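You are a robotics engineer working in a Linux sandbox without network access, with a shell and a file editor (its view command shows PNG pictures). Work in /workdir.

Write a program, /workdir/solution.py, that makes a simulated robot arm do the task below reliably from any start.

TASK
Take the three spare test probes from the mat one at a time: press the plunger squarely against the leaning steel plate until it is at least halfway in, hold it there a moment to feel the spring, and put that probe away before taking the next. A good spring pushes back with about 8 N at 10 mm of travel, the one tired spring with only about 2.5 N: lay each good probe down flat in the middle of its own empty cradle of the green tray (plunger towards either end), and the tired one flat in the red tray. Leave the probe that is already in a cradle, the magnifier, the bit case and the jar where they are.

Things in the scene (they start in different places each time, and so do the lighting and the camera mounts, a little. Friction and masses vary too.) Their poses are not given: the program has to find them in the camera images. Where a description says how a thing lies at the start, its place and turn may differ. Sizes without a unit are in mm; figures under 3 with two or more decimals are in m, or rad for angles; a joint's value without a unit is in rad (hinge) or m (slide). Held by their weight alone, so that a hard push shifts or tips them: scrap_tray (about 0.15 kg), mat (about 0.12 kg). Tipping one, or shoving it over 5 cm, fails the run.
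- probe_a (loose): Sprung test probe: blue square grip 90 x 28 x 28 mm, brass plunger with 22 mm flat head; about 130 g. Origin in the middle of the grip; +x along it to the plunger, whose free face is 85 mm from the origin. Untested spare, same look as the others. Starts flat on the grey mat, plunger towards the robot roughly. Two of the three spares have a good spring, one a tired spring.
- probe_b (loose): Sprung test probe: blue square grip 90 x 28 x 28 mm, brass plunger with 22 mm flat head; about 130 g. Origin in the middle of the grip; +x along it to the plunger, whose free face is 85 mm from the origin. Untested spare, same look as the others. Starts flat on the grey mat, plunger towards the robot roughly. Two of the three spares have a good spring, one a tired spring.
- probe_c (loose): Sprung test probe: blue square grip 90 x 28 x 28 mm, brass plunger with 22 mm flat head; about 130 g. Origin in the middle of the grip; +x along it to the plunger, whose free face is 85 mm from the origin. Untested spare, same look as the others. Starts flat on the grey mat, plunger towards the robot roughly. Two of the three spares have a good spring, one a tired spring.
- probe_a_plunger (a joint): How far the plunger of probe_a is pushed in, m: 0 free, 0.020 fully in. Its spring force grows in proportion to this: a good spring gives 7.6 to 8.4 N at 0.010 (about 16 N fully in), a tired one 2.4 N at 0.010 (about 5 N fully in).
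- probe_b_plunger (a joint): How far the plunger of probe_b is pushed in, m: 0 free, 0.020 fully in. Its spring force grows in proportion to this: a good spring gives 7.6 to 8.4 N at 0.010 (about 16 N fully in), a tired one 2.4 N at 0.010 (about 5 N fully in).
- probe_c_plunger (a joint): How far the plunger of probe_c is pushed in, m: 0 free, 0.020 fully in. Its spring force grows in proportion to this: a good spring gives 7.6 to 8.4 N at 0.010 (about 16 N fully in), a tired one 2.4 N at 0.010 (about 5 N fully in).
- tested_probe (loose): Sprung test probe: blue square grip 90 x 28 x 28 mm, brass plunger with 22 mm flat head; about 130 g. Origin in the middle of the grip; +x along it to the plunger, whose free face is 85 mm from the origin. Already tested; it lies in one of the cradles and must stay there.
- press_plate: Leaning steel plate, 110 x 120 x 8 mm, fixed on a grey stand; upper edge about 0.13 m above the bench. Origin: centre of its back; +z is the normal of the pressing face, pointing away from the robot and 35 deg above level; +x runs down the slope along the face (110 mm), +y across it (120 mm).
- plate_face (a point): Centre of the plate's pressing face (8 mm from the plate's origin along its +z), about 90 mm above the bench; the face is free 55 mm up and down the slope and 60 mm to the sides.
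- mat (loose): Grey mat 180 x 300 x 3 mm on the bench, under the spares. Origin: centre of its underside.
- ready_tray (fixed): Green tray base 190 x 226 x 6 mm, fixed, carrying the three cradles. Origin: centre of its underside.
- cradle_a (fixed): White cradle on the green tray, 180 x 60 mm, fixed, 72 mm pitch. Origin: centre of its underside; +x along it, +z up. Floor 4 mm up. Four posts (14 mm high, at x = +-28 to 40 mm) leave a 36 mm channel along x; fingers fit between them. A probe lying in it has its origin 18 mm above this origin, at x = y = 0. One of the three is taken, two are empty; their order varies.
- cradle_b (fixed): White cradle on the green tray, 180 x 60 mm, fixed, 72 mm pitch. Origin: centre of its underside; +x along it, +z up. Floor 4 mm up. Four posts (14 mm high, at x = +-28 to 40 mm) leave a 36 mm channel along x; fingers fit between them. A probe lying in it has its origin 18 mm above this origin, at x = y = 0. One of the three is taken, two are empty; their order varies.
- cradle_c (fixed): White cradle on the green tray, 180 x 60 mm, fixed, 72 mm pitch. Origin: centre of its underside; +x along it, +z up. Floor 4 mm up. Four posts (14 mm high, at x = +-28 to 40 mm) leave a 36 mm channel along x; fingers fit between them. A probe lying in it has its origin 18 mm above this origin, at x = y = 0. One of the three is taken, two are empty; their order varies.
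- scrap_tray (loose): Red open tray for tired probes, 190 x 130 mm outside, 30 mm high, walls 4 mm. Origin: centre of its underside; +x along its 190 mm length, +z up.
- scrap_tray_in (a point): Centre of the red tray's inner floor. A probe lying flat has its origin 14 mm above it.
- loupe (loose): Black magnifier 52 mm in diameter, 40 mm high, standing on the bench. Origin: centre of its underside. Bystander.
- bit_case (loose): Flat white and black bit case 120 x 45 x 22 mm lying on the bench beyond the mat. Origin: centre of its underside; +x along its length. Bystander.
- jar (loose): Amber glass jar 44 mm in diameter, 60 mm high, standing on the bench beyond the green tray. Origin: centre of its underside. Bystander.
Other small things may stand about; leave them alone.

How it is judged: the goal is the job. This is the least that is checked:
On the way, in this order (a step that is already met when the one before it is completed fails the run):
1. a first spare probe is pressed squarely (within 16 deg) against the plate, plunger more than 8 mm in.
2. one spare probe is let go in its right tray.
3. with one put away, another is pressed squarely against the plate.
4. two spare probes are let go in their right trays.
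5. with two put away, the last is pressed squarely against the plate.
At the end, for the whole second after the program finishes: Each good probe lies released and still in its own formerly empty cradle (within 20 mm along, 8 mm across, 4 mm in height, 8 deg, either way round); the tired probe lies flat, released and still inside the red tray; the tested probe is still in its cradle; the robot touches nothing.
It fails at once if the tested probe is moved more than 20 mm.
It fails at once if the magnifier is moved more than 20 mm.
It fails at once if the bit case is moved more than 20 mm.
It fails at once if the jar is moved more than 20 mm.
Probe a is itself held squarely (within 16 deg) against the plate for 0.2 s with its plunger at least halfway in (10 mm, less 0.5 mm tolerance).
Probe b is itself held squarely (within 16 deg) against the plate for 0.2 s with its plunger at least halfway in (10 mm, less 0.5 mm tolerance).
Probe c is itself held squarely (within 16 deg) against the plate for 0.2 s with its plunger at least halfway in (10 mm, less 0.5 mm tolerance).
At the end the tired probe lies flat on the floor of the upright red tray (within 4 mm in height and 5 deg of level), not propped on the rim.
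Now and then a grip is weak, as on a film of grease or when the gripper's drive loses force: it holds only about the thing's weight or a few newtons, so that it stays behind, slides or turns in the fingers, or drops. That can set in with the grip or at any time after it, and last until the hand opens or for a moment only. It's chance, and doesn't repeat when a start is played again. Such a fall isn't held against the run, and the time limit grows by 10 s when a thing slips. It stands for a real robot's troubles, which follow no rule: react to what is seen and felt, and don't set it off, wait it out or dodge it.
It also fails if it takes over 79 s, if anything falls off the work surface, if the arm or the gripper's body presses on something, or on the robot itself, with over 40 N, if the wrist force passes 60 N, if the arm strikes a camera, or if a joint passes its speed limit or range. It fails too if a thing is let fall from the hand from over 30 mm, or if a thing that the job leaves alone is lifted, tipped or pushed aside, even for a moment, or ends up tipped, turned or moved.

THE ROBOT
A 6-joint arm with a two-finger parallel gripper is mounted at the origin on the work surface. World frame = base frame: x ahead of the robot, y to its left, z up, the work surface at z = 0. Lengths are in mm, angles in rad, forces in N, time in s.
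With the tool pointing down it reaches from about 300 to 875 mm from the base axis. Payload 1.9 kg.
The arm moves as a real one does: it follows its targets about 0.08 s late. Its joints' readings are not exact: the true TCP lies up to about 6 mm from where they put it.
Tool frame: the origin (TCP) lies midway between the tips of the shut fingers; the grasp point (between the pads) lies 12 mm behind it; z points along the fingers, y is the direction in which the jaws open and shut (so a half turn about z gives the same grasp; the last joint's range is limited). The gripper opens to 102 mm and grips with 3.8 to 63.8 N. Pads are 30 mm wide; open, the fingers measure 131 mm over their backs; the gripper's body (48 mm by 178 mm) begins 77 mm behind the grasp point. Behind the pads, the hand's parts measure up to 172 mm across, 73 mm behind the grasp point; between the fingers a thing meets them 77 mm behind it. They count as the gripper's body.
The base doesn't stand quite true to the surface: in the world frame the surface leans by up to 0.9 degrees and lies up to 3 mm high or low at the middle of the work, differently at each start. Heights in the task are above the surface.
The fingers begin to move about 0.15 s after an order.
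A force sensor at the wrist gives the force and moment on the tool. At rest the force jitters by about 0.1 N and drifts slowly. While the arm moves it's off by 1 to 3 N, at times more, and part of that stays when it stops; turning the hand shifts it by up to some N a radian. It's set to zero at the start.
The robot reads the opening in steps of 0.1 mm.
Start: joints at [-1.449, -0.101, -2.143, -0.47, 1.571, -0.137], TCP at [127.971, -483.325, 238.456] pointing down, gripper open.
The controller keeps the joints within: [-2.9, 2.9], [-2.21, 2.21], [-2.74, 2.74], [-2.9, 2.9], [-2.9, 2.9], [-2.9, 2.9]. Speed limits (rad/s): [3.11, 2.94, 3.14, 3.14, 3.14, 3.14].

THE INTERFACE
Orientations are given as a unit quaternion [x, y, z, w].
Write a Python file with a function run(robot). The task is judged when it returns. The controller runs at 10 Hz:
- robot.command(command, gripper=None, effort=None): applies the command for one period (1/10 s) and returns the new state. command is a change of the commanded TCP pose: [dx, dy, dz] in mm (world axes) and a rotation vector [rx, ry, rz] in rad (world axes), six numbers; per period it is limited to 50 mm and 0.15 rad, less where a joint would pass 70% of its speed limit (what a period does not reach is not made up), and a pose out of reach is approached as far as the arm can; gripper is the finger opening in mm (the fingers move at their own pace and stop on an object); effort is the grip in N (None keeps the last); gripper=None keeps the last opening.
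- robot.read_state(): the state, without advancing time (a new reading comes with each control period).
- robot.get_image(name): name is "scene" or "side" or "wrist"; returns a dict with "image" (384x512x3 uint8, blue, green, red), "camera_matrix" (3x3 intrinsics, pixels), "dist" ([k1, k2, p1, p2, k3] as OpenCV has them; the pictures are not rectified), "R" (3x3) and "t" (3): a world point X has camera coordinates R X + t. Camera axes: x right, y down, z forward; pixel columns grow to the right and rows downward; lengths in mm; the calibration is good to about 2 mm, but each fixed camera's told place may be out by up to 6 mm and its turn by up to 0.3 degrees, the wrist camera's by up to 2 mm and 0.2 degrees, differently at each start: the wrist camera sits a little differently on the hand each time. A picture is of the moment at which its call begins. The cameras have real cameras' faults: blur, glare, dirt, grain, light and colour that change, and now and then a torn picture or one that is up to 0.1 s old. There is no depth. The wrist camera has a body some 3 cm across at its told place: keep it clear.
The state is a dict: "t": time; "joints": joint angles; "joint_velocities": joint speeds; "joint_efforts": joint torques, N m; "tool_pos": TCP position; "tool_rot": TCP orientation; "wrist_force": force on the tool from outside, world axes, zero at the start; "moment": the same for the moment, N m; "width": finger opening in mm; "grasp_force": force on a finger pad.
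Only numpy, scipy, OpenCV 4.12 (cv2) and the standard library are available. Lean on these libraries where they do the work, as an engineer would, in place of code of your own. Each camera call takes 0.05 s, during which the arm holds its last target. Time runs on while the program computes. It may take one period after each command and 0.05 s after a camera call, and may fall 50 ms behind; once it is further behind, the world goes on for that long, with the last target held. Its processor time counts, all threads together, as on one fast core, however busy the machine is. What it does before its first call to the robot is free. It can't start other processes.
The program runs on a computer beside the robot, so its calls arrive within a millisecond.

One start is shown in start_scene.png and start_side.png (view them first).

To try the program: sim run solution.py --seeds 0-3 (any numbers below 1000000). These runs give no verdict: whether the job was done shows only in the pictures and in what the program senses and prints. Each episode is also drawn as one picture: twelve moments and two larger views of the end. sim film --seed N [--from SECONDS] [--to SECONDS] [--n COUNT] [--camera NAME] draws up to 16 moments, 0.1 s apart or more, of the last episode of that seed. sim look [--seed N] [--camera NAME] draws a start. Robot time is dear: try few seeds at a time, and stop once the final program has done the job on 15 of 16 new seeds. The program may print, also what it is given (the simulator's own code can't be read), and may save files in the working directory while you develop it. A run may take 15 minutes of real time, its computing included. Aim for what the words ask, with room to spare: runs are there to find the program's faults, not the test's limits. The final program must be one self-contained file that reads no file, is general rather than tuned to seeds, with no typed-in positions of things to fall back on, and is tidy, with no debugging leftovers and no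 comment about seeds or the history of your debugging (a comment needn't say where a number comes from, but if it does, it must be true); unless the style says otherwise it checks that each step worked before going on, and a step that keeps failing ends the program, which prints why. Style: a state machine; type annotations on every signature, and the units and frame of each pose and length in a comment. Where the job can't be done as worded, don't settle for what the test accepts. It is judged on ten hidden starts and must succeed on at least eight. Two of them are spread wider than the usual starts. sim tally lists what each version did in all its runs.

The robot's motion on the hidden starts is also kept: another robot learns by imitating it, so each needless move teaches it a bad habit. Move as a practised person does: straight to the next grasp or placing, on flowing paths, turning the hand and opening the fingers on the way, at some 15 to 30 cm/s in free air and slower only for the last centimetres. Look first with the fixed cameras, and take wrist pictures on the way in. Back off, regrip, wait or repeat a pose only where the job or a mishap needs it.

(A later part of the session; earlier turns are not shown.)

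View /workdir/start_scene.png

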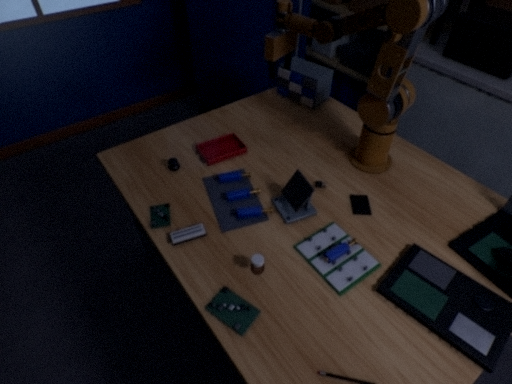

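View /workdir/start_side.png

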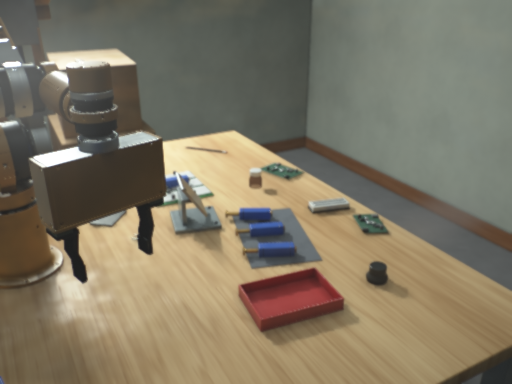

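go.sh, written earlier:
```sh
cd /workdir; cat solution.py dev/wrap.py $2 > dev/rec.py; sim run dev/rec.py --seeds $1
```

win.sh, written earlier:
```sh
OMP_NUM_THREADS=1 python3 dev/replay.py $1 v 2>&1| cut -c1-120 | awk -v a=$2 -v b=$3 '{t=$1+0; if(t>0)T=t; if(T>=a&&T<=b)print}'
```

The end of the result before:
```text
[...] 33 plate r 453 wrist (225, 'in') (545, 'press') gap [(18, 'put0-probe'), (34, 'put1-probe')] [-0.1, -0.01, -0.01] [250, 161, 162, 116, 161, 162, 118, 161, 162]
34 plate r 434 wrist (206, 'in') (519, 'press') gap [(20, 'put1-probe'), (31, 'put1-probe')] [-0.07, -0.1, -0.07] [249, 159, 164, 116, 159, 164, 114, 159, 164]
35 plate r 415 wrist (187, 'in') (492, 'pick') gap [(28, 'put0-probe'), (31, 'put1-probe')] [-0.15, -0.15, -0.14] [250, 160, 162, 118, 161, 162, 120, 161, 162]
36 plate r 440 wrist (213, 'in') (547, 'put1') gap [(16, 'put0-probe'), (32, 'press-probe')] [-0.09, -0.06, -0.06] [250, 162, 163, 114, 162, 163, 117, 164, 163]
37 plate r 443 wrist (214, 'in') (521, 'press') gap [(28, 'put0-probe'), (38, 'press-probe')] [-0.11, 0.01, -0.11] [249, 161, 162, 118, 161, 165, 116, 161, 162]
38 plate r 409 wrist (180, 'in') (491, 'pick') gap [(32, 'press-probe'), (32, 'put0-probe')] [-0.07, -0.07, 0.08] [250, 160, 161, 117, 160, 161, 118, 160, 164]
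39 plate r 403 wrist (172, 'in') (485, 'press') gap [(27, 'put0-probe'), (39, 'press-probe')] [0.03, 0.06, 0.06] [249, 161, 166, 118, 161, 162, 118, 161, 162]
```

```bash
cd /workdir; sed -i 's|axis=-1) / 130, 0)|axis=-1) / 100, 0)|' solution.py; cp solution.py dev/v6.py; bash dev/go.sh 11,100,101,110,122,7 ; python3 dev/ends.py $(ls -t pics/film_*.png | head -6)
```

View /workdir/pics/ends.png

```text
seed 11: ran (40.0 s, 0.2 s of it while the program computed)
  peaks (forces smoothed over 0.04 s; joint_speed as a share of its limit): {'wrist_N': 19.68, 'joint_speed': 0.45}
  printed:
    8.7 s: 10.9 N at 13.8 mm, a good spring
    19.4 s: 11.7 N at 14.5 mm, a good spring
    34.0 s: 3.7 N at 15.0 mm, a tired spring
    38.7 s: all three probes are tested and put away
    log 28
seed 100: ran (35.91 s, 0.11 s of it while the program computed)
  peaks (forces smoothed over 0.04 s; joint_speed as a share of its limit): {'wrist_N': 13.79, 'joint_speed': 0.43}
  printed:
    8.5 s: 11.0 N at 14.0 mm, a good spring
    19.2 s: 3.6 N at 15.4 mm, a tired spring
    30.2 s: 12.0 N at 14.7 mm, a good spring
    34.6 s: all three probes are tested and put away
    log 27
seed 101: ran (38.08 s, 0.28 s of it while the program computed)
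  peaks (forces smoothed over 0.04 s; joint_speed as a share of its limit): {'wrist_N': 16.57, 'joint_speed': 0.48}
  printed:
    8.9 s: 11.0 N at 14.0 mm, a good spring
    20.1 s: 3.4 N at 14.4 mm, a tired spring
    31.7 s: 11.1 N at 14.0 mm, a good spring
    36.8 s: all three probes are tested and put away
    log 29
seed 110: ran (36.22 s, 0.17 s of it while the program computed)
  peaks (forces smoothed over 0.04 s; joint_speed as a share of its limit): {'wrist_N': 15.99, 'joint_speed': 0.44}
  printed:
    8.2 s: 11.9 N at 14.5 mm, a good spring
    19.2 s: 3.8 N at 15.5 mm, a tired spring
    30.1 s: 11.1 N at 14.3 mm, a good spring
    34.9 s: all three probes are tested and put away
    log 26
seed 122: ran (36.05 s, 0.1 s of it while the program computed)
  peaks (forces smoothed over 0.04 s; joint_speed as a share of its limit): {'wrist_N': 29.42, 'joint_speed': 0.46}
  printed:
    8.4 s: 11.8 N at 14.7 mm, a good spring
    19.3 s: 11.3 N at 14.3 mm, a good spring
    29.6 s: 3.4 N at 14.5 mm, a tired spring
    34.8 s: all three probes are tested and put away
    log 30
seed 7: ran (37.12 s, 0.22 s of it while the program computed)
  peaks (forces smoothed over 0.04 s; joint_speed as a share of its limit): {'wrist_N': 12.92, 'joint_speed': 0.43}
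  printed:
    8.9 s: 3.7 N at 15.4 mm, a tired spring
    19.7 s: 11.7 N at 14.4 mm, a good spring
    31.0 s: 10.5 N at 13.6 mm, a good spring
    35.8 s: all three probes are tested and put away
    log 31
seed 7 drawn, picture: /workdir/pics/film_76_7.png
seed 11 drawn, picture: /workdir/pics/film_76_11.png
seed 100 drawn, picture: /workdir/pics/film_76_100.png
seed 101 drawn, picture: /workdir/pics/film_76_101.png
seed 110 drawn, picture: /workdir/pics/film_76_110.png
seed 122 drawn, picture: /workdir/pics/film_76_122.png
6 run
```

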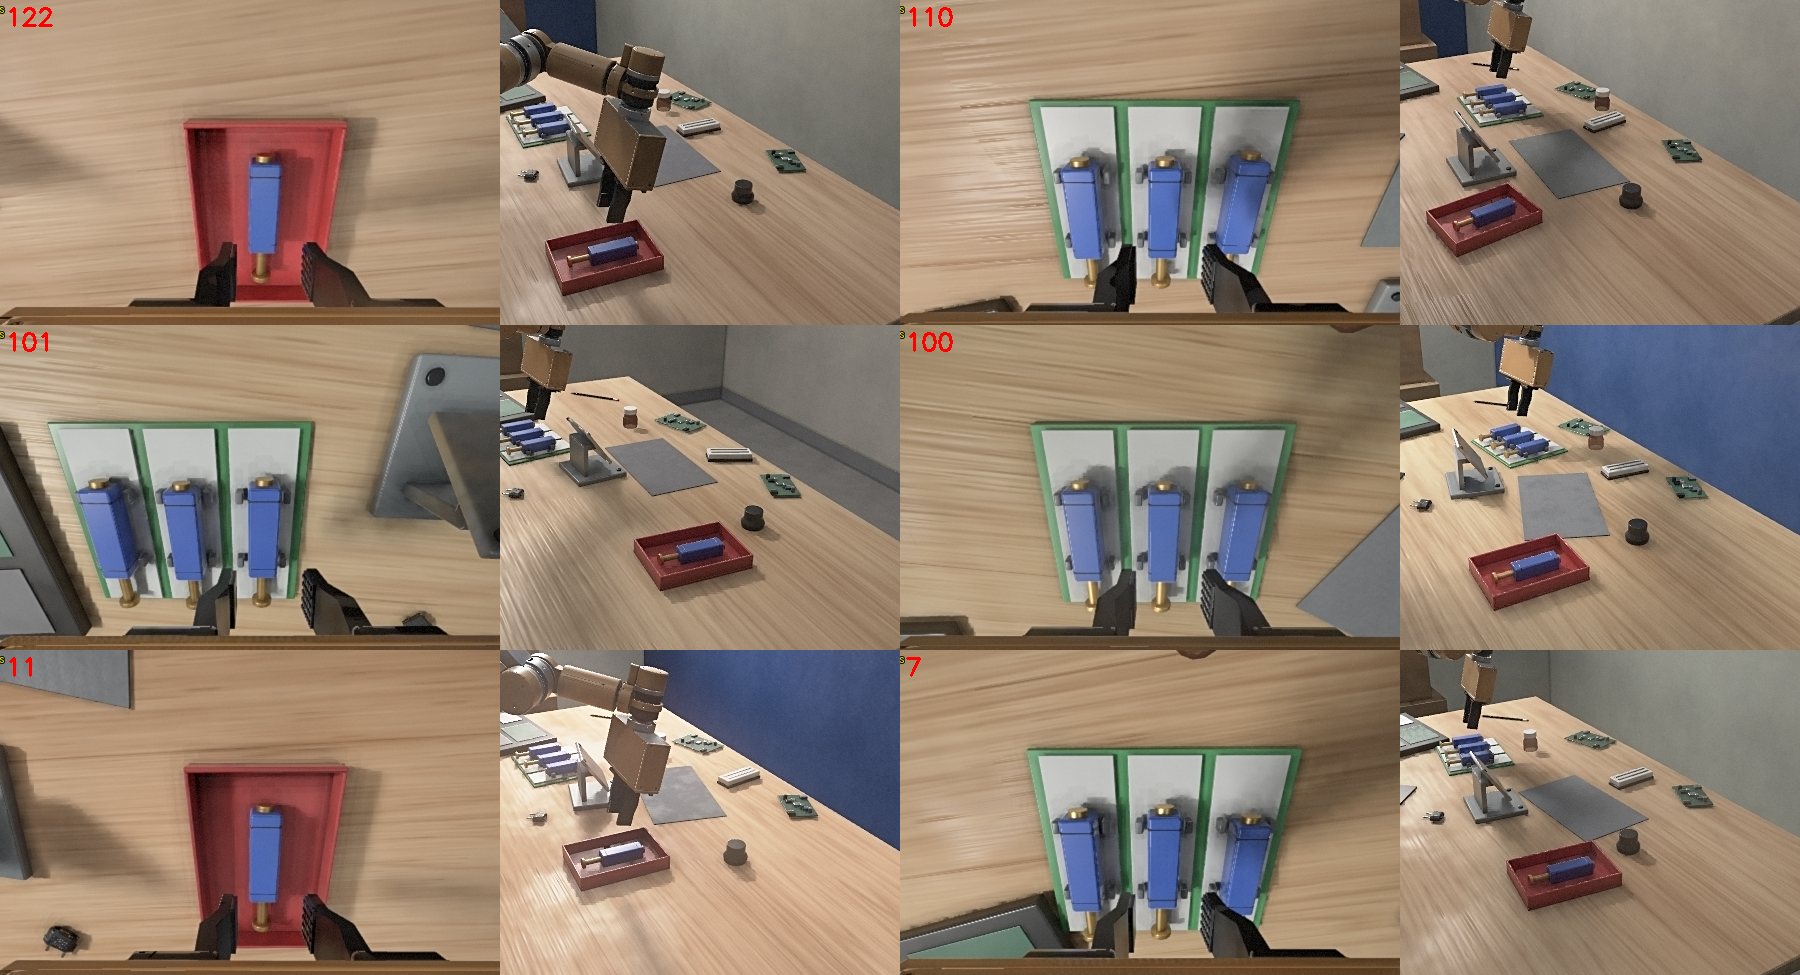

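```bash
cd /workdir; export OMP_NUM_THREADS=1; python3 dev/harvest.py v6 26 27 28 29 30 31 | grep place; for k in 26 27 28 29 30 31; do python3 dev/replay.py $k | grep -B1 "spring$" | grep -oE "\[.*\]" | awk '{gsub(/[][]/,"");printf "%s ",$2}'; echo; done
python3 - <<'E'
import pickle,numpy as np
for k in range(26,32):
    L=[e for e in pickle.load(open(f'data/r{k}.pkl','rb')) if e[0]=='c'];q=np.array([e[1]['joints'] for e in L]);print(k,np.abs(q).max(0).round(2))
E
bash dev/win.sh 30 10.6 12.0 | cut -c1-100;  sim film --seed 11 --from 20 --to 28 --n 12 --camera scene; sed -n 1,125p solution.py
```

```text
26 place True early 1.1 tray z -0.7 home z 14.6 peak 14
26 place False early -0.3 tray z -5.7 home z 16.0 peak 12
26 place True early -1.7 tray z -0.5 home z 14.5 peak 15
27 place True early 1.0 tray z -4.8 home z 14.4 peak 14
27 place False early 2.8 tray z -3.1 home z 14.6 peak 11
27 place True early 0.4 tray z -5.3 home z 14.0 peak 17
28 place True early 1.0 tray z -8.7 home z 11.6 peak 16
28 place True early 0.7 tray z -7.5 home z 9.8 peak 14
28 place False early 2.5 tray z -7.8 home z 11.0 peak 15
29 place True early -0.9 tray z -7.6 home z 13.4 peak 10
29 place False early 1.3 tray z -4.5 home z 10.0 peak 12
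29 place True early 0.4 tray z -9.3 home z 12.5 peak 8
30 place True early 0.2 tray z -6.2 home z 12.1 peak 27
30 place True early 2.3 tray z -6.5 home z 11.3 peak 24
30 place False early 2.2 tray z -4.3 home z 13.3 peak 17
31 place False early 2.3 tray z -7.4 home z 14.9 peak 13
31 place True early 1.0 tray z 2.8 home z 14.1 peak 13
31 place True early -1.8 tray z 2.5 home z 15.1 peak 13
1.5 3. 0.25 
-0.02 3.25 -1. 
3.75 1.25 -0.25 
3.5 1.75 1.75 
0.25 2.25 0.5 
3.25 0.75 4.25 
26 [1.45 0.77 2.63 1.71 1.69 0.83]
27 [1.45 0.81 2.54 1.69 1.62 0.73]
28 [1.45 0.84 2.55 1.94 1.7  2.84]
29 [1.45 0.85 2.38 1.6  1.68 0.59]
30 [1.45 0.77 2.58 1.72 1.68 0.78]
31 [1.45 0.8  2.55 1.7  1.72 0.62]
10.60 [422.2  246.61  66.87] v148 [-0.48  2.31 -0.99] [ 0.06 -0.28 -0.01] 27.8 50
10.70 [419.16 248.21  51.86] v106 [-1.45  1.87 -2.59] [ 0.02 -0.28 -0.  ] 27.8 50
10.80 [417.79 247.81  40.78] v 76 [-0.84  1.22 -1.97] [-0.02 -0.29  0.01] 27.8 50
10.90 [418.29 248.04  34.28] v 63 [-0.77  1.62 -1.19] [-0.   -0.29  0.  ] 27.8 50
11.00 [418.87 248.27  29.23] v 51 [-0.82  1.29 -1.36] [-0.01 -0.3   0.  ] 27.8 50
11.10 [418.84 248.27  24.59] v 38 [-0.81  1.5  -1.8 ] [-0.01 -0.29  0.01] 27.8 50
11.20 [418.7  248.22  20.94] v 26 [-0.43  1.59 -1.5 ] [-0.  -0.3  0. ] 27.8 50
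11.30 [418.64 248.2   18.59] v 13 [-0.9   1.39 -1.36] [-0.01 -0.3   0.01] 27.8 50
11.40 [418.82 248.27  17.47] v 13 [-0.87  1.7  -1.51] [-0.   -0.29  0.  ] 27.8 50
11.50 [419.   248.34  16.44] v 13 [-0.67  1.67 -1.64] [-0.01 -0.3   0.01] 27.8 50
11.60 [418.9  248.31  15.02] v 13 [-0.65  1.34 -1.33] [-0.01 -0.28  0.01] 27.8 50
11.70 [418.77 248.25  13.52] v 13 [-0.8   1.36 -1.5 ] [-0.   -0.3   0.01] 27.8 50
11.80 [418.72 248.24  12.13] v 13 [-0.97  1.49 -1.41] [-0.01 -0.29  0.  ] 27.8 50
11.90 [419.59 248.84  11.84] v 13 [-8.33 -1.63 25.5 ] [-0.82  3.21  0.17] 27.8 50
12.00 [420.09 249.16  11.91] v 30 [-4.58  0.73 15.19] [-0.18  1.89  0.03] 27.8 50
picture: /workdir/pics/part_2_11.png
"""Test three sprung probes against a leaning plate and sort them into their trays.

Units are mm, rad, s and N.  A Pose is [x, y, z, yaw, tilt], in the world frame unless a comment
says otherwise: its frame is turned by yaw about the vertical, then its x axis is raised by tilt.

  hand   origin at the grasp point, x towards the wrist camera, y along the jaws, z up the fingers
  probe  origin in the middle of the grip, x from the plunger to the tail
  plate  origin on the bench below the centre of the face, x level and out of the face
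  trays  origin in the centre of the underside, x along the cradles or the red tray's length
"""
from __future__ import annotations

import itertools
from collections import deque
from dataclasses import dataclass
from enum import Enum, auto
from typing import Any, Callable, Iterator, Sequence

import cv2
import numpy as np
from scipy.interpolate import BSpline
from scipy.ndimage import maximum_filter1d
from scipy.spatial.transform import Rotation

cv2.setNumThreads(1)

Array = np.ndarray
Pose = np.ndarray

# ---------------------------------------------------------------------------------- geometry

UP = np.array([0.0, 0.0, 1.0])      # world
PLATE_TILT = np.radians(35.0)       # rad, the face's normal above level
FACE_HEIGHT = 90.0                  # mm, centre of the face above the bench
TIP = 85.0                          # mm, probe origin to the plunger's free face
HALF_GRIP = 14.0                    # mm, probe origin above whatever it lies on
MAT_TOP = 3.0                       # mm above the bench
CRADLE_FLOOR = 10.0                 # mm above the bench
SCRAP_FLOOR = 4.0                   # mm above the bench
CRADLE_Y = (-72.0, 0.0, 72.0)       # mm, green tray frame
TCP_BELOW_GRASP = 12.0              # mm along the fingers


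def make_pose(xyz: Sequence[float], yaw: float = 0.0, tilt: float = 0.0) -> Pose:
    return np.array([*xyz, yaw, tilt], float)


def axes(pose: Pose) -> Array:
    """Rotation matrix whose columns are the pose's axes; takes a stack of poses too."""
    cy, sy = np.cos(pose[..., 3]), np.sin(pose[..., 3])
    ct, st = np.cos(pose[..., 4]), np.sin(pose[..., 4])
    rows = [cy * ct, -sy, -cy * st, sy * ct, cy, -sy * st, st, 0.0 * st, ct]
    return np.stack(rows, -1).reshape(pose.shape[:-1] + (3, 3))


def to_world(pose: Pose, points: Array) -> Array:
    """Points (N x 3, mm) from the pose's frame into its parent's; takes a stack of poses too."""
    return points @ np.swapaxes(axes(pose), -1, -2) + pose[..., None, :3]


def to_local(pose: Pose, points: Array) -> Array:
    """Points (mm) from the parent frame into the pose's."""
    return (points - pose[:3]) @ axes(pose)


def compose(pose: Pose, local: Pose) -> Pose:
    """A pose given in another's frame; exact unless the outer tilts and the inner is yawed."""
    return make_pose(pose[:3] + axes(pose) @ local[:3], *(pose[3:] + local[3:]))


def moved(pose: Pose, shift: Array) -> Pose:
    """The pose shifted by a vector (mm, parent frame)."""
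    return make_pose(pose[:3] + shift, *pose[3:])


def end_for_end(pose: Pose) -> Pose:
    return make_pose(pose[:3], wrap(pose[3] + np.pi), -pose[4])


def wrap(angle: Array | float, period: float = 2 * np.pi) -> Array | float:
    return (angle + period / 2) % period - period / 2


@dataclass
class Box:
    pose: Pose                  # its centre, in the frame of whatever it belongs to
    half: Array                 # mm, half sizes

    def placed(self, owner: Pose) -> Box:
        return Box(compose(owner, self.pose), self.half)

    def corners(self) -> Array:
        return to_world(self.pose, np.array(list(itertools.product((-1, 1), repeat=3))) * self.half)

    def distance(self, points: Array) -> Array:
        """Signed distance (mm) of points from the box's surface."""
        beyond = np.abs(to_local(self.pose, points)) - self.half
        return np.linalg.norm(np.maximum(beyond, 0), axis=-1) + np.minimum(beyond.max(-1), 0)

    def hides(self, eye: Array, points: Array) -> Array:
        """Which points lie behind the box, seen from eye."""
        start = to_local(self.pose, eye)
        ray = to_local(self.pose, points) - start + 1e-9
        a, b = (-self.half - start) / ray, (self.half - start) / ray
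        enter, leave = np.minimum(a, b).max(-1), np.maximum(a, b).min(-1)
        return (enter < leave) & (enter < 1) & (leave > 0)

    def edges(self, spacing: float) -> Array:
        """Samples along the edges, N x 4 x 3: point, tangent and the two faces' normals."""
        unit, samples = np.eye(3), []
        for along in range(3):
            i, j = (along + 1) % 3, (along + 2) % 3
            count = int(round(2 * self.half[along] / spacing))
            for si, sj, k in itertools.product((-1, 1), (-1, 1), range(count)):
                point = (si * unit[i] + sj * unit[j] + ((2 * k + 1) / count - 1) * unit[along])
                samples.append([point * self.half, unit[along], si * unit[i], sj * unit[j]])
        result = np.array(samples) @ axes(self.pose).T
        result[:, 0] += self.pose[:3]
        return result


def box(centre: Sequence[float], size: Sequence[float], tilt: float = 0.0) -> Box:
    return Box(make_pose(centre, 0.0, tilt), np.array(size, float) / 2)
```

View /workdir/pics/part_2_11.png

```bash
cd /workdir; cmp solution.py dev/v6.py; awk 'length>110' solution.py | wc -l; wc -l solution.py; sed -n 1,480p solution.py
```

```bash
cd /workdir; sed -n 481,900p solution.py
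```

```bash
cd /workdir; sed -n 901,1400p solution.py
```

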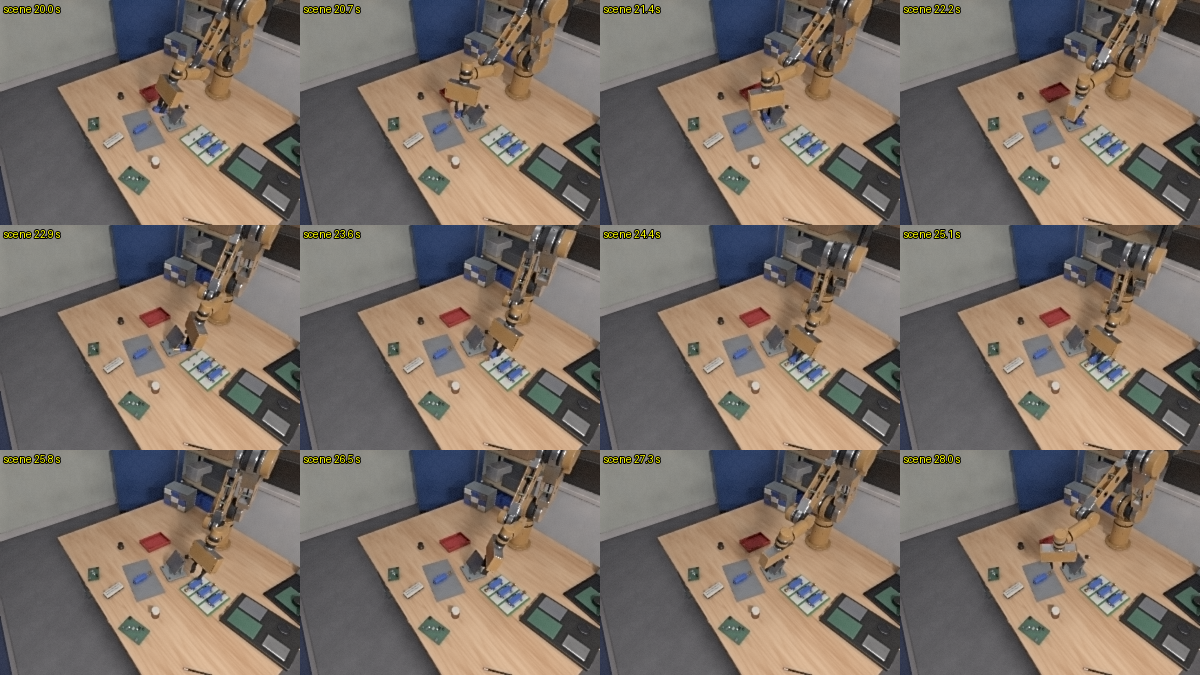

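```text
1
1296 solution.py
"""Test three sprung probes against a leaning plate and sort them into their trays.

Units are mm, rad, s and N.  A Pose is [x, y, z, yaw, tilt], in the world frame unless a comment
says otherwise: its frame is turned by yaw about the vertical, then its x axis is raised by tilt.

  hand   origin at the grasp point, x towards the wrist camera, y along the jaws, z up the fingers
  probe  origin in the middle of the grip, x from the plunger to the tail
  plate  origin on the bench below the centre of the face, x level and out of the face
  trays  origin in the centre of the underside, x along the cradles or the red tray's length
"""
from __future__ import annotations

import itertools
from collections import deque
from dataclasses import dataclass
from enum import Enum, auto
from typing import Any, Callable, Iterator, Sequence

import cv2
import numpy as np
from scipy.interpolate import BSpline
from scipy.ndimage import maximum_filter1d
from scipy.spatial.transform import Rotation

cv2.setNumThreads(1)

Array = np.ndarray
Pose = np.ndarray

# ---------------------------------------------------------------------------------- geometry

UP = np.array([0.0, 0.0, 1.0])      # world
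PLATE_TILT = np.radians(35.0)       # rad, the face's normal above level
FACE_HEIGHT = 90.0                  # mm, centre of the face above the bench
TIP = 85.0                          # mm, probe origin to the plunger's free face
HALF_GRIP = 14.0                    # mm, probe origin above whatever it lies on
MAT_TOP = 3.0                       # mm above the bench
CRADLE_FLOOR = 10.0                 # mm above the bench
SCRAP_FLOOR = 4.0                   # mm above the bench
CRADLE_Y = (-72.0, 0.0, 72.0)       # mm, green tray frame
TCP_BELOW_GRASP = 12.0              # mm along the fingers


def make_pose(xyz: Sequence[float], yaw: float = 0.0, tilt: float = 0.0) -> Pose:
    return np.array([*xyz, yaw, tilt], float)


def axes(pose: Pose) -> Array:
    """Rotation matrix whose columns are the pose's axes; takes a stack of poses too."""
    cy, sy = np.cos(pose[..., 3]), np.sin(pose[..., 3])
    ct, st = np.cos(pose[..., 4]), np.sin(pose[..., 4])
    rows = [cy * ct, -sy, -cy * st, sy * ct, cy, -sy * st, st, 0.0 * st, ct]
    return np.stack(rows, -1).reshape(pose.shape[:-1] + (3, 3))


def to_world(pose: Pose, points: Array) -> Array:
    """Points (N x 3, mm) from the pose's frame into its parent's; takes a stack of poses too."""
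    return points @ np.swapaxes(axes(pose), -1, -2) + pose[..., None, :3]


def to_local(pose: Pose, points: Array) -> Array:
    """Points (mm) from the parent frame into the pose's."""
    return (points - pose[:3]) @ axes(pose)


def compose(pose: Pose, local: Pose) -> Pose:
    """A pose given in another's frame; exact unless the outer tilts and the inner is yawed."""
    return make_pose(pose[:3] + axes(pose) @ local[:3], *(pose[3:] + local[3:]))


def moved(pose: Pose, shift: Array) -> Pose:
    """The pose shifted by a vector (mm, parent frame)."""
    return make_pose(pose[:3] + shift, *pose[3:])


def end_for_end(pose: Pose) -> Pose:
    return make_pose(pose[:3], wrap(pose[3] + np.pi), -pose[4])


def wrap(angle: Array | float, period: float = 2 * np.pi) -> Array | float:
    return (angle + period / 2) % period - period / 2


@dataclass
class Box:
    pose: Pose                  # its centre, in the frame of whatever it belongs to
    half: Array                 # mm, half sizes

    def placed(self, owner: Pose) -> Box:
        return Box(compose(owner, self.pose), self.half)

    def corners(self) -> Array:
        return to_world(self.pose, np.array(list(itertools.product((-1, 1), repeat=3))) * self.half)

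    def distance(self, points: Array) -> Array:
        """Signed distance (mm) of points from the box's surface."""
        beyond = np.abs(to_local(self.pose, points)) - self.half
        return np.linalg.norm(np.maximum(beyond, 0), axis=-1) + np.minimum(beyond.max(-1), 0)

    def hides(self, eye: Array, points: Array) -> Array:
        """Which points lie behind the box, seen from eye."""
        start = to_local(self.pose, eye)
        ray = to_local(self.pose, points) - start + 1e-9
        a, b = (-self.half - start) / ray, (self.half - start) / ray
        enter, leave = np.minimum(a, b).max(-1), np.maximum(a, b).min(-1)
        return (enter < leave) & (enter < 1) & (leave > 0)

    def edges(self, spacing: float) -> Array:
        """Samples along the edges, N x 4 x 3: point, tangent and the two faces' normals."""
        unit, samples = np.eye(3), []
        for along in range(3):
            i, j = (along + 1) % 3, (along + 2) % 3
            count = int(round(2 * self.half[along] / spacing))
            for si, sj, k in itertools.product((-1, 1), (-1, 1), range(count)):
                point = (si * unit[i] + sj * unit[j] + ((2 * k + 1) / count - 1) * unit[along])
                samples.append([point * self.half, unit[along], si * unit[i], sj * unit[j]])
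        result = np.array(samples) @ axes(self.pose).T
        result[:, 0] += self.pose[:3]
        return result


def box(centre: Sequence[float], size: Sequence[float], tilt: float = 0.0) -> Box:
    return Box(make_pose(centre, 0.0, tilt), np.array(size, float) / 2)


def hand_boxes(width: float) -> list[Box]:
    """The gripper's body and fingers (hand frame) at a finger opening of width mm."""
    parts = [box((0, 0, 115), (52, 178, 84))]
    for side in (-1, 1):
        parts.append(box((0, side * (width / 2 + 7), 9), (30, 14, 42)))
        parts.append(box((0, side * (width / 2 + 15), 52), (30, 30, 44)))
    return parts


WRIST_CAMERA = box((70, 13, 159), (44, 44, 44))     # hand frame, with room to spare


# ---------------------------------------------------------------------------------- shapes

class Edge(Enum):
    """How an edge shows in a picture."""
    COLOURED = auto()       # outline of a part that has the shape's colour
    PLAIN = auto()          # outline of a part that stands on the shape's colour
    FOOT = auto()           # inside corner where a plain part meets the shape's colour
    CREASE = auto()         # any change of brightness or colour


class Shape:
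    """Edge model of a thing, in the thing's own frame (mm)."""

    def __init__(self, colour: Array, parts: Sequence[tuple[Array, Edge]],
                 solids: Sequence[Box], rounding: float = 0.0) -> None:
        self.colour = np.array(colour, np.float32).reshape(-1, 3)   # weights on blue, green, red
        samples = np.concatenate([edges for edges, _ in parts])
        self.points, self.tangents, self.face_a, self.face_b = samples.transpose(1, 0, 2)
        self.kind = np.concatenate([np.full(len(edges), kind.value) for edges, kind in parts])
        self.solids = list(solids)
        self.rounding = rounding    # mm, radius by which the COLOURED outline is swollen

    def visible(self, eye: Array) -> tuple[Array, Array]:
        """Indices of the samples seen from eye, and for each a direction out of the colour."""
        sight = eye - self.points
        a, b = (sight * self.face_a).sum(1) > 0, (sight * self.face_b).sum(1) > 0
        foot = self.kind == Edge.FOOT.value
        seen = np.where(foot, a & b, np.where(self.kind == Edge.CREASE.value, a | b, a ^ b))
        near = self.points + (self.face_a + self.face_b) * (self.rounding + 0.2)
        for solid in self.solids:
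            seen &= foot | ~solid.hides(eye, near)
        outward = self.face_a + self.face_b
        outward[self.kind == Edge.PLAIN.value] *= -1
        outward[foot] = (self.face_a - self.face_b)[foot]
        return np.flatnonzero(seen), outward[seen]


BLUE = np.array([1.0, -0.3, -0.7])      # weights on blue, green and red that bring out a colour
GREEN = np.array([-0.3, 1.0, -0.7])
RED = np.array([0.2, -1.0, 0.8])
BRASS = np.array([-1.0, 0.5, 0.5])
STEEL = np.array([[0.25, 0.35, 0.25], [1.2, 0.0, -1.2]])

PROBE_SOLIDS = [box((0, 0, 0), (90, 28, 28)), box((-65, 0, 0), (40, 22, 22)),
                box((48, 0, 0), (6, 16, 16))]


def probe_shape() -> Shape:
    radial = np.array([[0, np.cos(a), np.sin(a)] for a in np.linspace(0, 2 * np.pi, 25)[:-1]])
    along = np.tile([1.0, 0, 0], (len(radial), 1))
    cap_foot = np.stack([45 * along + 8 * radial, np.cross(along, radial), along, radial], 1)
    core = box((0, 0, 0), (85, 23, 23))
    shaft = box((-65, 0, 0), (40, 12, 12))
    return Shape(BLUE, [(core.edges(4), Edge.COLOURED), (cap_foot, Edge.FOOT)],
                 [shaft, PROBE_SOLIDS[2]], rounding=2.5)


def plate_shape() -> Shape:
    normal = axes(make_pose((0, 0, 0), 0, PLATE_TILT))[:, 0]
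    plate = box(FACE_HEIGHT * UP - 4 * normal, (8, 120, 110), PLATE_TILT)
    base = box((0, 0, 6), (130, 130, 12))
    post = box((-35, 0, 50), (16, 80, 80))
    return Shape(STEEL, [(plate.edges(10), Edge.CREASE), (base.edges(14), Edge.CREASE)],
                 [plate, base, post])


def ready_shape() -> Shape:
    floors = [box((0, y, 8), (180, 60, 4)) for y in CRADLE_Y]
    parts = [(floor.edges(12), Edge.PLAIN) for floor in floors]
    return Shape(GREEN, parts + [(box((0, 0, 3), (190, 226, 6)).edges(12), Edge.COLOURED)], [])


def scrap_shape() -> Shape:
    core = box((0, 0, 15), (187, 127, 27))
    return Shape(RED, [(core.edges(10), Edge.COLOURED)], [], rounding=1.5)


PROBE, PLATE, READY, SCRAP = probe_shape(), plate_shape(), ready_shape(), scrap_shape()


# ---------------------------------------------------------------------------------- vision

DARK = 0.8          # added to a pixel's brightness before dividing by it, against grain
MIN_SAMPLES = 20    # fewest edge samples worth a fit
AGREEMENT = 0.6     # least share of them that must agree with it


@dataclass
class View:
    """A rectified picture; rot and shift take points (mm) of its reference frame to the camera's."""
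    image: Array
    matrix: Array
    rot: Array
    shift: Array
    doubt: float        # mm, how far off the camera may be
    clear: Array        # per pixel: 1, or 0 where the scene is hidden

    @property
    def eye(self) -> Array:
        return -self.rot.T @ self.shift

    def project(self, points: Array) -> Array:
        """Pixel coordinates of points; those behind the camera land far outside the picture."""
        rays = points @ (self.matrix @ self.rot).T + self.matrix @ self.shift
        return rays[..., :2] / np.maximum(rays[..., 2:], 1e-3)

    def sample(self, image: Array, pixels: Array) -> Array:
        """Values of an image of this view at an M x N x 2 array of pixels; 0 outside it."""
        return cv2.remap(image, np.clip(pixels, -9, 9999).astype(np.float32), None, cv2.INTER_LINEAR)

    def shows(self, points: Array) -> Array:
        return self.sample(self.clear, self.project(points)[None])[0] > 0

    def screened(self, boxes: Sequence[Box]) -> View:
        """The same view less what the boxes cover."""
        clear = self.clear.copy()
        for part in boxes:
            corners = np.clip(self.project(part.corners()), -5000, 5000).astype(np.int32)
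            cv2.fillConvexPoly(clear, cv2.convexHull(corners), 0)
        return View(self.image, self.matrix, self.rot, self.shift, self.doubt, clear)


def make_view(shots: Sequence[dict[str, Any]], doubt: float) -> View:
    """Average shots from one place, clean them up and scale them to a common brightness."""
    shot = shots[-1]
    matrix, dist = np.array(shot["camera_matrix"], float), np.array(shot["dist"], float)
    image = sum(cv2.medianBlur(s["image"], 3).astype(np.float32) for s in shots)
    if dist.any():
        image = cv2.undistort(image, matrix, dist)
    image = cv2.GaussianBlur(image, (0, 0), 0.7)
    image /= np.percentile(image[::6, ::6], 85) + 1e-3
    clear = np.zeros(image.shape[:2], np.uint8)
    clear[6:-6, 6:-6] = 1
    return View(image, matrix, np.array(shot["R"], float), np.array(shot["t"], float), doubt, clear)


@dataclass
class Thing:
    shape: Shape
    pose: Pose
    spread: Array               # 5 x 5 covariance of the pose (mm, rad)
    seen_from: Array | None = None      # mm, world: the wrist camera at the last sighting

    def solids(self) -> list[Box]:
        solids = PROBE_SOLIDS if self.shape is PROBE else self.shape.solids
        return [solid.placed(self.pose) for solid in solids]


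def spread(xy: float, z: float, yaw: float, tilt: float = 1e-4) -> Array:
    """Pose covariance from standard deviations (mm, rad)."""
    return np.diag(np.square([xy, xy, z, yaw, tilt]))


def edge_samples(view: View, shape: Shape, pose: Pose, screened: bool = True) -> tuple[Array, Array]:
    """Indices of the shape's samples that the view shows, and their edge normals in the picture."""
    index, outward = shape.visible(to_local(pose, view.eye))
    local = shape.points[index]
    world = to_world(pose, np.stack([local, local + shape.tangents[index], local + outward]))
    pixel, ahead, outside = view.project(world)
    normal = (ahead - pixel)[:, ::-1] * [1, -1]
    normal /= np.linalg.norm(normal, axis=1, keepdims=True) + 1e-9
    normal *= np.where(((outside - pixel) * normal).sum(1) < 0, -1, 1)[:, None]
    keep = view.shows(world[0]) if screened and len(index) else slice(None)
    return index[keep], normal[keep]


def edge_contrast(view: View, shape: Shape, pixels: Array, normal: Array, reach: int) -> Array:
    """Edge strength along each sample's normal, at whole pixels from -reach to reach."""
    steps = np.arange(-reach - 1, reach + 2)
    colours = view.sample(view.image, pixels[:, None] + normal[:, None] * steps[:, None])
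    profile = colours @ shape.colour.T
    if shape is PLATE:
        return np.linalg.norm(profile[:, :-2] - profile[:, 2:], axis=-1)
    profile = profile[..., 0] / (colours.sum(-1) + DARK)    # shading drops out
    return profile[:, :-2] - profile[:, 2:]


def swelling(view: View, shape: Shape, pose: Pose, index: Array) -> Array:
    """Pixels by which the rounded outline lies beyond each sample."""
    scale = view.matrix[1, 1] / (to_world(pose, shape.points[index]) @ view.rot[2] + view.shift[2])
    return (shape.kind[index] == Edge.COLOURED.value) * shape.rounding * scale


def slide_to_edges(view: View, thing: Thing) -> Array:
    """The shift (mm) across the line of sight that puts most of a thing's outline on edges."""
    shape, pose = thing.shape, thing.pose
    index, normal = edge_samples(view, shape, pose)
    if len(index) < MIN_SAMPLES:
        return np.zeros(3)
    pixels = view.project(to_world(pose, shape.points[index]))
    pixels += normal * swelling(view, shape, pose, index)[:, None]
    per_pixel = (pose[:3] @ view.rot[2] + view.shift[2]) / np.diag(view.matrix)[:2]     # mm
    span = int(np.clip(22 / per_pixel[0], 2, 20))
    contrast = edge_contrast(view, shape, pixels, normal, 2 * span)
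    contrast = maximum_filter1d(np.sqrt(np.maximum(contrast, 0)), 3, axis=1)
    shifts = np.mgrid[-span:span + 1, -span:span + 1].reshape(2, -1).T
    votes = contrast[np.arange(len(index)), np.rint(shifts @ normal.T).astype(int) + 2 * span].mean(1)
    votes *= 1 - 0.1 * np.linalg.norm(shifts, axis=1) / span
    return (shifts[votes.argmax()] * per_pixel) @ view.rot[:2]


def fit_edges(view: View, thing: Thing) -> tuple[Thing, float]:
    """Kalman update of a thing's pose from its edges in a view.

    Returns the updated thing and the share of the visible edge samples that agree with it.
    """
    shape = thing.shape
    slide = make_pose(slide_to_edges(view, thing) if shape is PROBE else (0, 0, 0))
    pose, before = thing.pose + slide, thing.spread + np.outer(slide, slide)
    prior = before + spread(view.doubt, view.doubt, view.doubt / 400, 0.0)
    prior_info = np.zeros((6, 6))       # the sixth unknown is the outline's blooming, in pixels
    prior_info[:5, :5], prior_info[5, 5] = np.linalg.inv(prior), 1 / 0.5 ** 2
    nudges = np.diag([0.1, 0.1, 0.1, 1e-3, 1e-3])
    posterior, bloom, share = prior, 0.0, 0.0
    for widest in (6, 3, 3) if shape is PROBE else (12, 6, 3, 3):
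        index, normal = edge_samples(view, shape, pose)
        if len(index) < MIN_SAMPLES:
            return thing, 0.0
        pixels = view.project(to_world(np.vstack([pose, pose + nudges]), shape.points[index]))
        jacobian = ((pixels[1:] - pixels[0]) * normal).sum(-1).T / np.diag(nudges)
        reach = np.minimum(np.sqrt(((jacobian @ posterior) * jacobian).sum(1)) * 2 + widest / 4 + 1, widest)
        signed = shape.kind[index] != Edge.CREASE.value
        outline = pixels[0] + normal * (swelling(view, shape, pose, index) + bloom * signed)[:, None]

        # Each sample takes the edge that is strongest and nearest, to a fraction of a pixel.
        contrast = edge_contrast(view, shape, outline, normal, widest + 1)
        middle, steps = contrast[:, 1:-1], np.arange(-widest, widest + 1)
        peaks = (middle >= contrast[:, :-2]) & (middle > contrast[:, 2:]) & (middle > 0.012)
        merit = peaks * np.sqrt(np.abs(middle)) * np.exp(-0.5 * (steps / reach[:, None]) ** 2)
        best, rows = merit.argmax(1), np.arange(len(index))
        left, top, right = (contrast[rows, best + k] for k in range(3))
        found = peaks[rows, best]
        if found.sum() < MIN_SAMPLES / 2:
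            return thing, 0.0
        offset = steps[best] + found * 0.5 * (left - right) / np.minimum(left + right - 2 * top, -1e-6)
        weight = found * np.clip(top / np.median(top[found]), 0.0, 1.0)

        jacobian = np.column_stack([jacobian, signed])
        state, step = np.append(pose - thing.pose, bloom), np.zeros(6)
        for scale in (widest / 2, widest / 4, widest / 6):
            robust = weight / (1 + ((offset - jacobian @ step) / scale) ** 2)
            info = prior_info + (jacobian.T * robust) @ jacobian
            step = np.linalg.solve(info, jacobian.T @ (robust * offset) - prior_info @ state)
        pose, bloom = pose + step[:5], bloom + step[5]
        posterior = np.linalg.inv(info)[:5, :5]
        share = float(np.mean(found & (np.abs(offset - jacobian @ step) < 1.0)))
    gain = before @ prior_info[:5, :5]
    return Thing(shape, thing.pose + gain @ (pose - thing.pose),
                 before - gain @ (prior - posterior) @ gain.T), share


def track(view: View, thing: Thing) -> bool:
    """Refine a thing's pose in place if the view shows it well."""
    fitted, share = fit_edges(view, thing)
    if thing.shape is PROBE and 0 < share < 0.7:    # it may have been knocked
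        loose = spread(8, 3, 0.25)
        nearer, _ = fit_edges(view, Thing(PROBE, thing.pose, loose))
        refitted, new_share = fit_edges(view, Thing(PROBE, nearer.pose, loose))
        if new_share > share + 0.2:
            fitted, share = refitted, new_share
    if share > AGREEMENT:
        thing.pose, thing.spread = fitted.pose, fitted.spread
    return share > AGREEMENT


CELL = 4.0      # mm, pitch of the bench map
BENCH = np.stack(np.meshgrid(np.arange(150, 950, CELL), np.arange(-720, 720, CELL)), -1)   # world xy
IN_REACH = np.abs(np.linalg.norm(BENCH, axis=-1) - 590) < 310


def colour_map(view: View, colour: Array, height: float) -> Array:
    """How strongly each bench cell shows a colour, were it at height mm; 0 where unseen."""
    pixels = view.project(np.dstack([BENCH, np.full(BENCH.shape[:2], height)]))
    image = view.sample(view.image, pixels)
    strength = (image @ colour.astype(np.float32)) / (image @ np.ones(3, np.float32) + 0.25)
    return strength * view.sample(view.clear, pixels)


def match_pattern(bench_map: Array, rectangles: Sequence[tuple[float, float, float, float]],
                  yaws: Array, count: int) -> list[tuple[Pose, float]]:
    """The best places on a bench map for a pattern of rectangles, with their contrast.

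    Each rectangle is (centre y, length, width, value) in the pattern's frame (mm), painted in turn.
    """
    size = int(np.hypot(*rectangles[0][1:3]) / 2 / CELL) + 1
    gx, gy = np.meshgrid(*[np.arange(-size, size + 1) * CELL] * 2)
    scores = []
    for yaw in yaws:
        x, y = gx * np.cos(yaw) + gy * np.sin(yaw), gy * np.cos(yaw) - gx * np.sin(yaw)
        pattern = np.zeros(x.shape, np.float32)
        for centre, length, width, value in rectangles:
            pattern[(np.abs(x) <= length / 2) & (np.abs(y - centre) <= width / 2)] = value
        pattern /= np.where(pattern > 0, (pattern > 0).sum(), (pattern < 0).sum())
        scores.append(cv2.filter2D(bench_map, -1, pattern))
    best = np.max(scores, 0) * IN_REACH
    found = []
    for _ in range(count):
        cell = np.unravel_index(best.argmax(), best.shape)
        yaw = yaws[np.argmax([score[cell] for score in scores])]
        found.append((make_pose((*BENCH[cell], 0), yaw), float(best[cell])))
        x, y, _ = to_local(found[-1][0], np.dstack([BENCH, best * 0])).transpose(2, 0, 1)
        best[(np.abs(x) < rectangles[0][1] * 0.7) & (np.abs(y) < rectangles[0][2] * 0.55)] = 0
    return found


def settle(views: Sequence[View], shape: Shape, pose: Pose) -> Thing | None:
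    """Fit a roughly placed shape to the views in turn; None if none of them bears it out."""
    thing, best = Thing(shape, pose, spread(10, 3, 0.1)), 0.0
    for view in views:
        fitted, share = fit_edges(view, thing)
        if share > 0.8 * AGREEMENT:
            thing, best = fitted, share
    if not best:
        return None
    thing.spread = thing.spread + spread(5, 3, 0.03)    # the arm's readings are off as well
    return thing


def blue_patches(views: Sequence[View], count: int, known: Sequence[Pose]) -> list[Pose]:
    """Rough poses of up to count probes besides the known ones, plungers on the robot's side."""
    height = MAT_TOP + HALF_GRIP
    blue = sum(np.maximum(colour_map(view, BLUE, height + 4), -0.02) for view in views)
    blue = cv2.morphologyEx(blue, cv2.MORPH_TOPHAT, np.ones((23, 23)))     # the mat can look bluish
    matches = match_pattern(blue, [(0, 126, 76, -1), (0, 90, 34, 1)],
                            np.radians(np.arange(-90, 90, 15)), count + len(known))
    poses = [moved(pose, height * UP) for pose, contrast in matches if contrast > 0.04]
    for other in known:
        gaps = [np.linalg.norm(pose[:2] - other[:2]) for pose in poses]
        if gaps and min(gaps) < 30:
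            poses.pop(int(np.argmin(gaps)))
    return poses[:count]


def fit_fallen(view: View, rough: Pose, known: Sequence[Pose]) -> tuple[Thing | None, float]:
    """Fit a probe that may lie propped up, not one of the known ones; also gives the fit's merit."""
    def is_new(probe: Thing) -> bool:
        return all(np.linalg.norm(probe.pose[:3] - pose[:3]) > 18 for pose in known)

    probe, _ = fit_edges(view, Thing(PROBE, rough, spread(10, 5, 0.2)))
    probe, share = fit_edges(view, Thing(PROBE, probe.pose, spread(6, 4, 0.08)))
    if share > 0.8 and is_new(probe):
        return probe, share
    ray = (view.eye - rough[:3]) / (view.eye[2] - rough[2])
```

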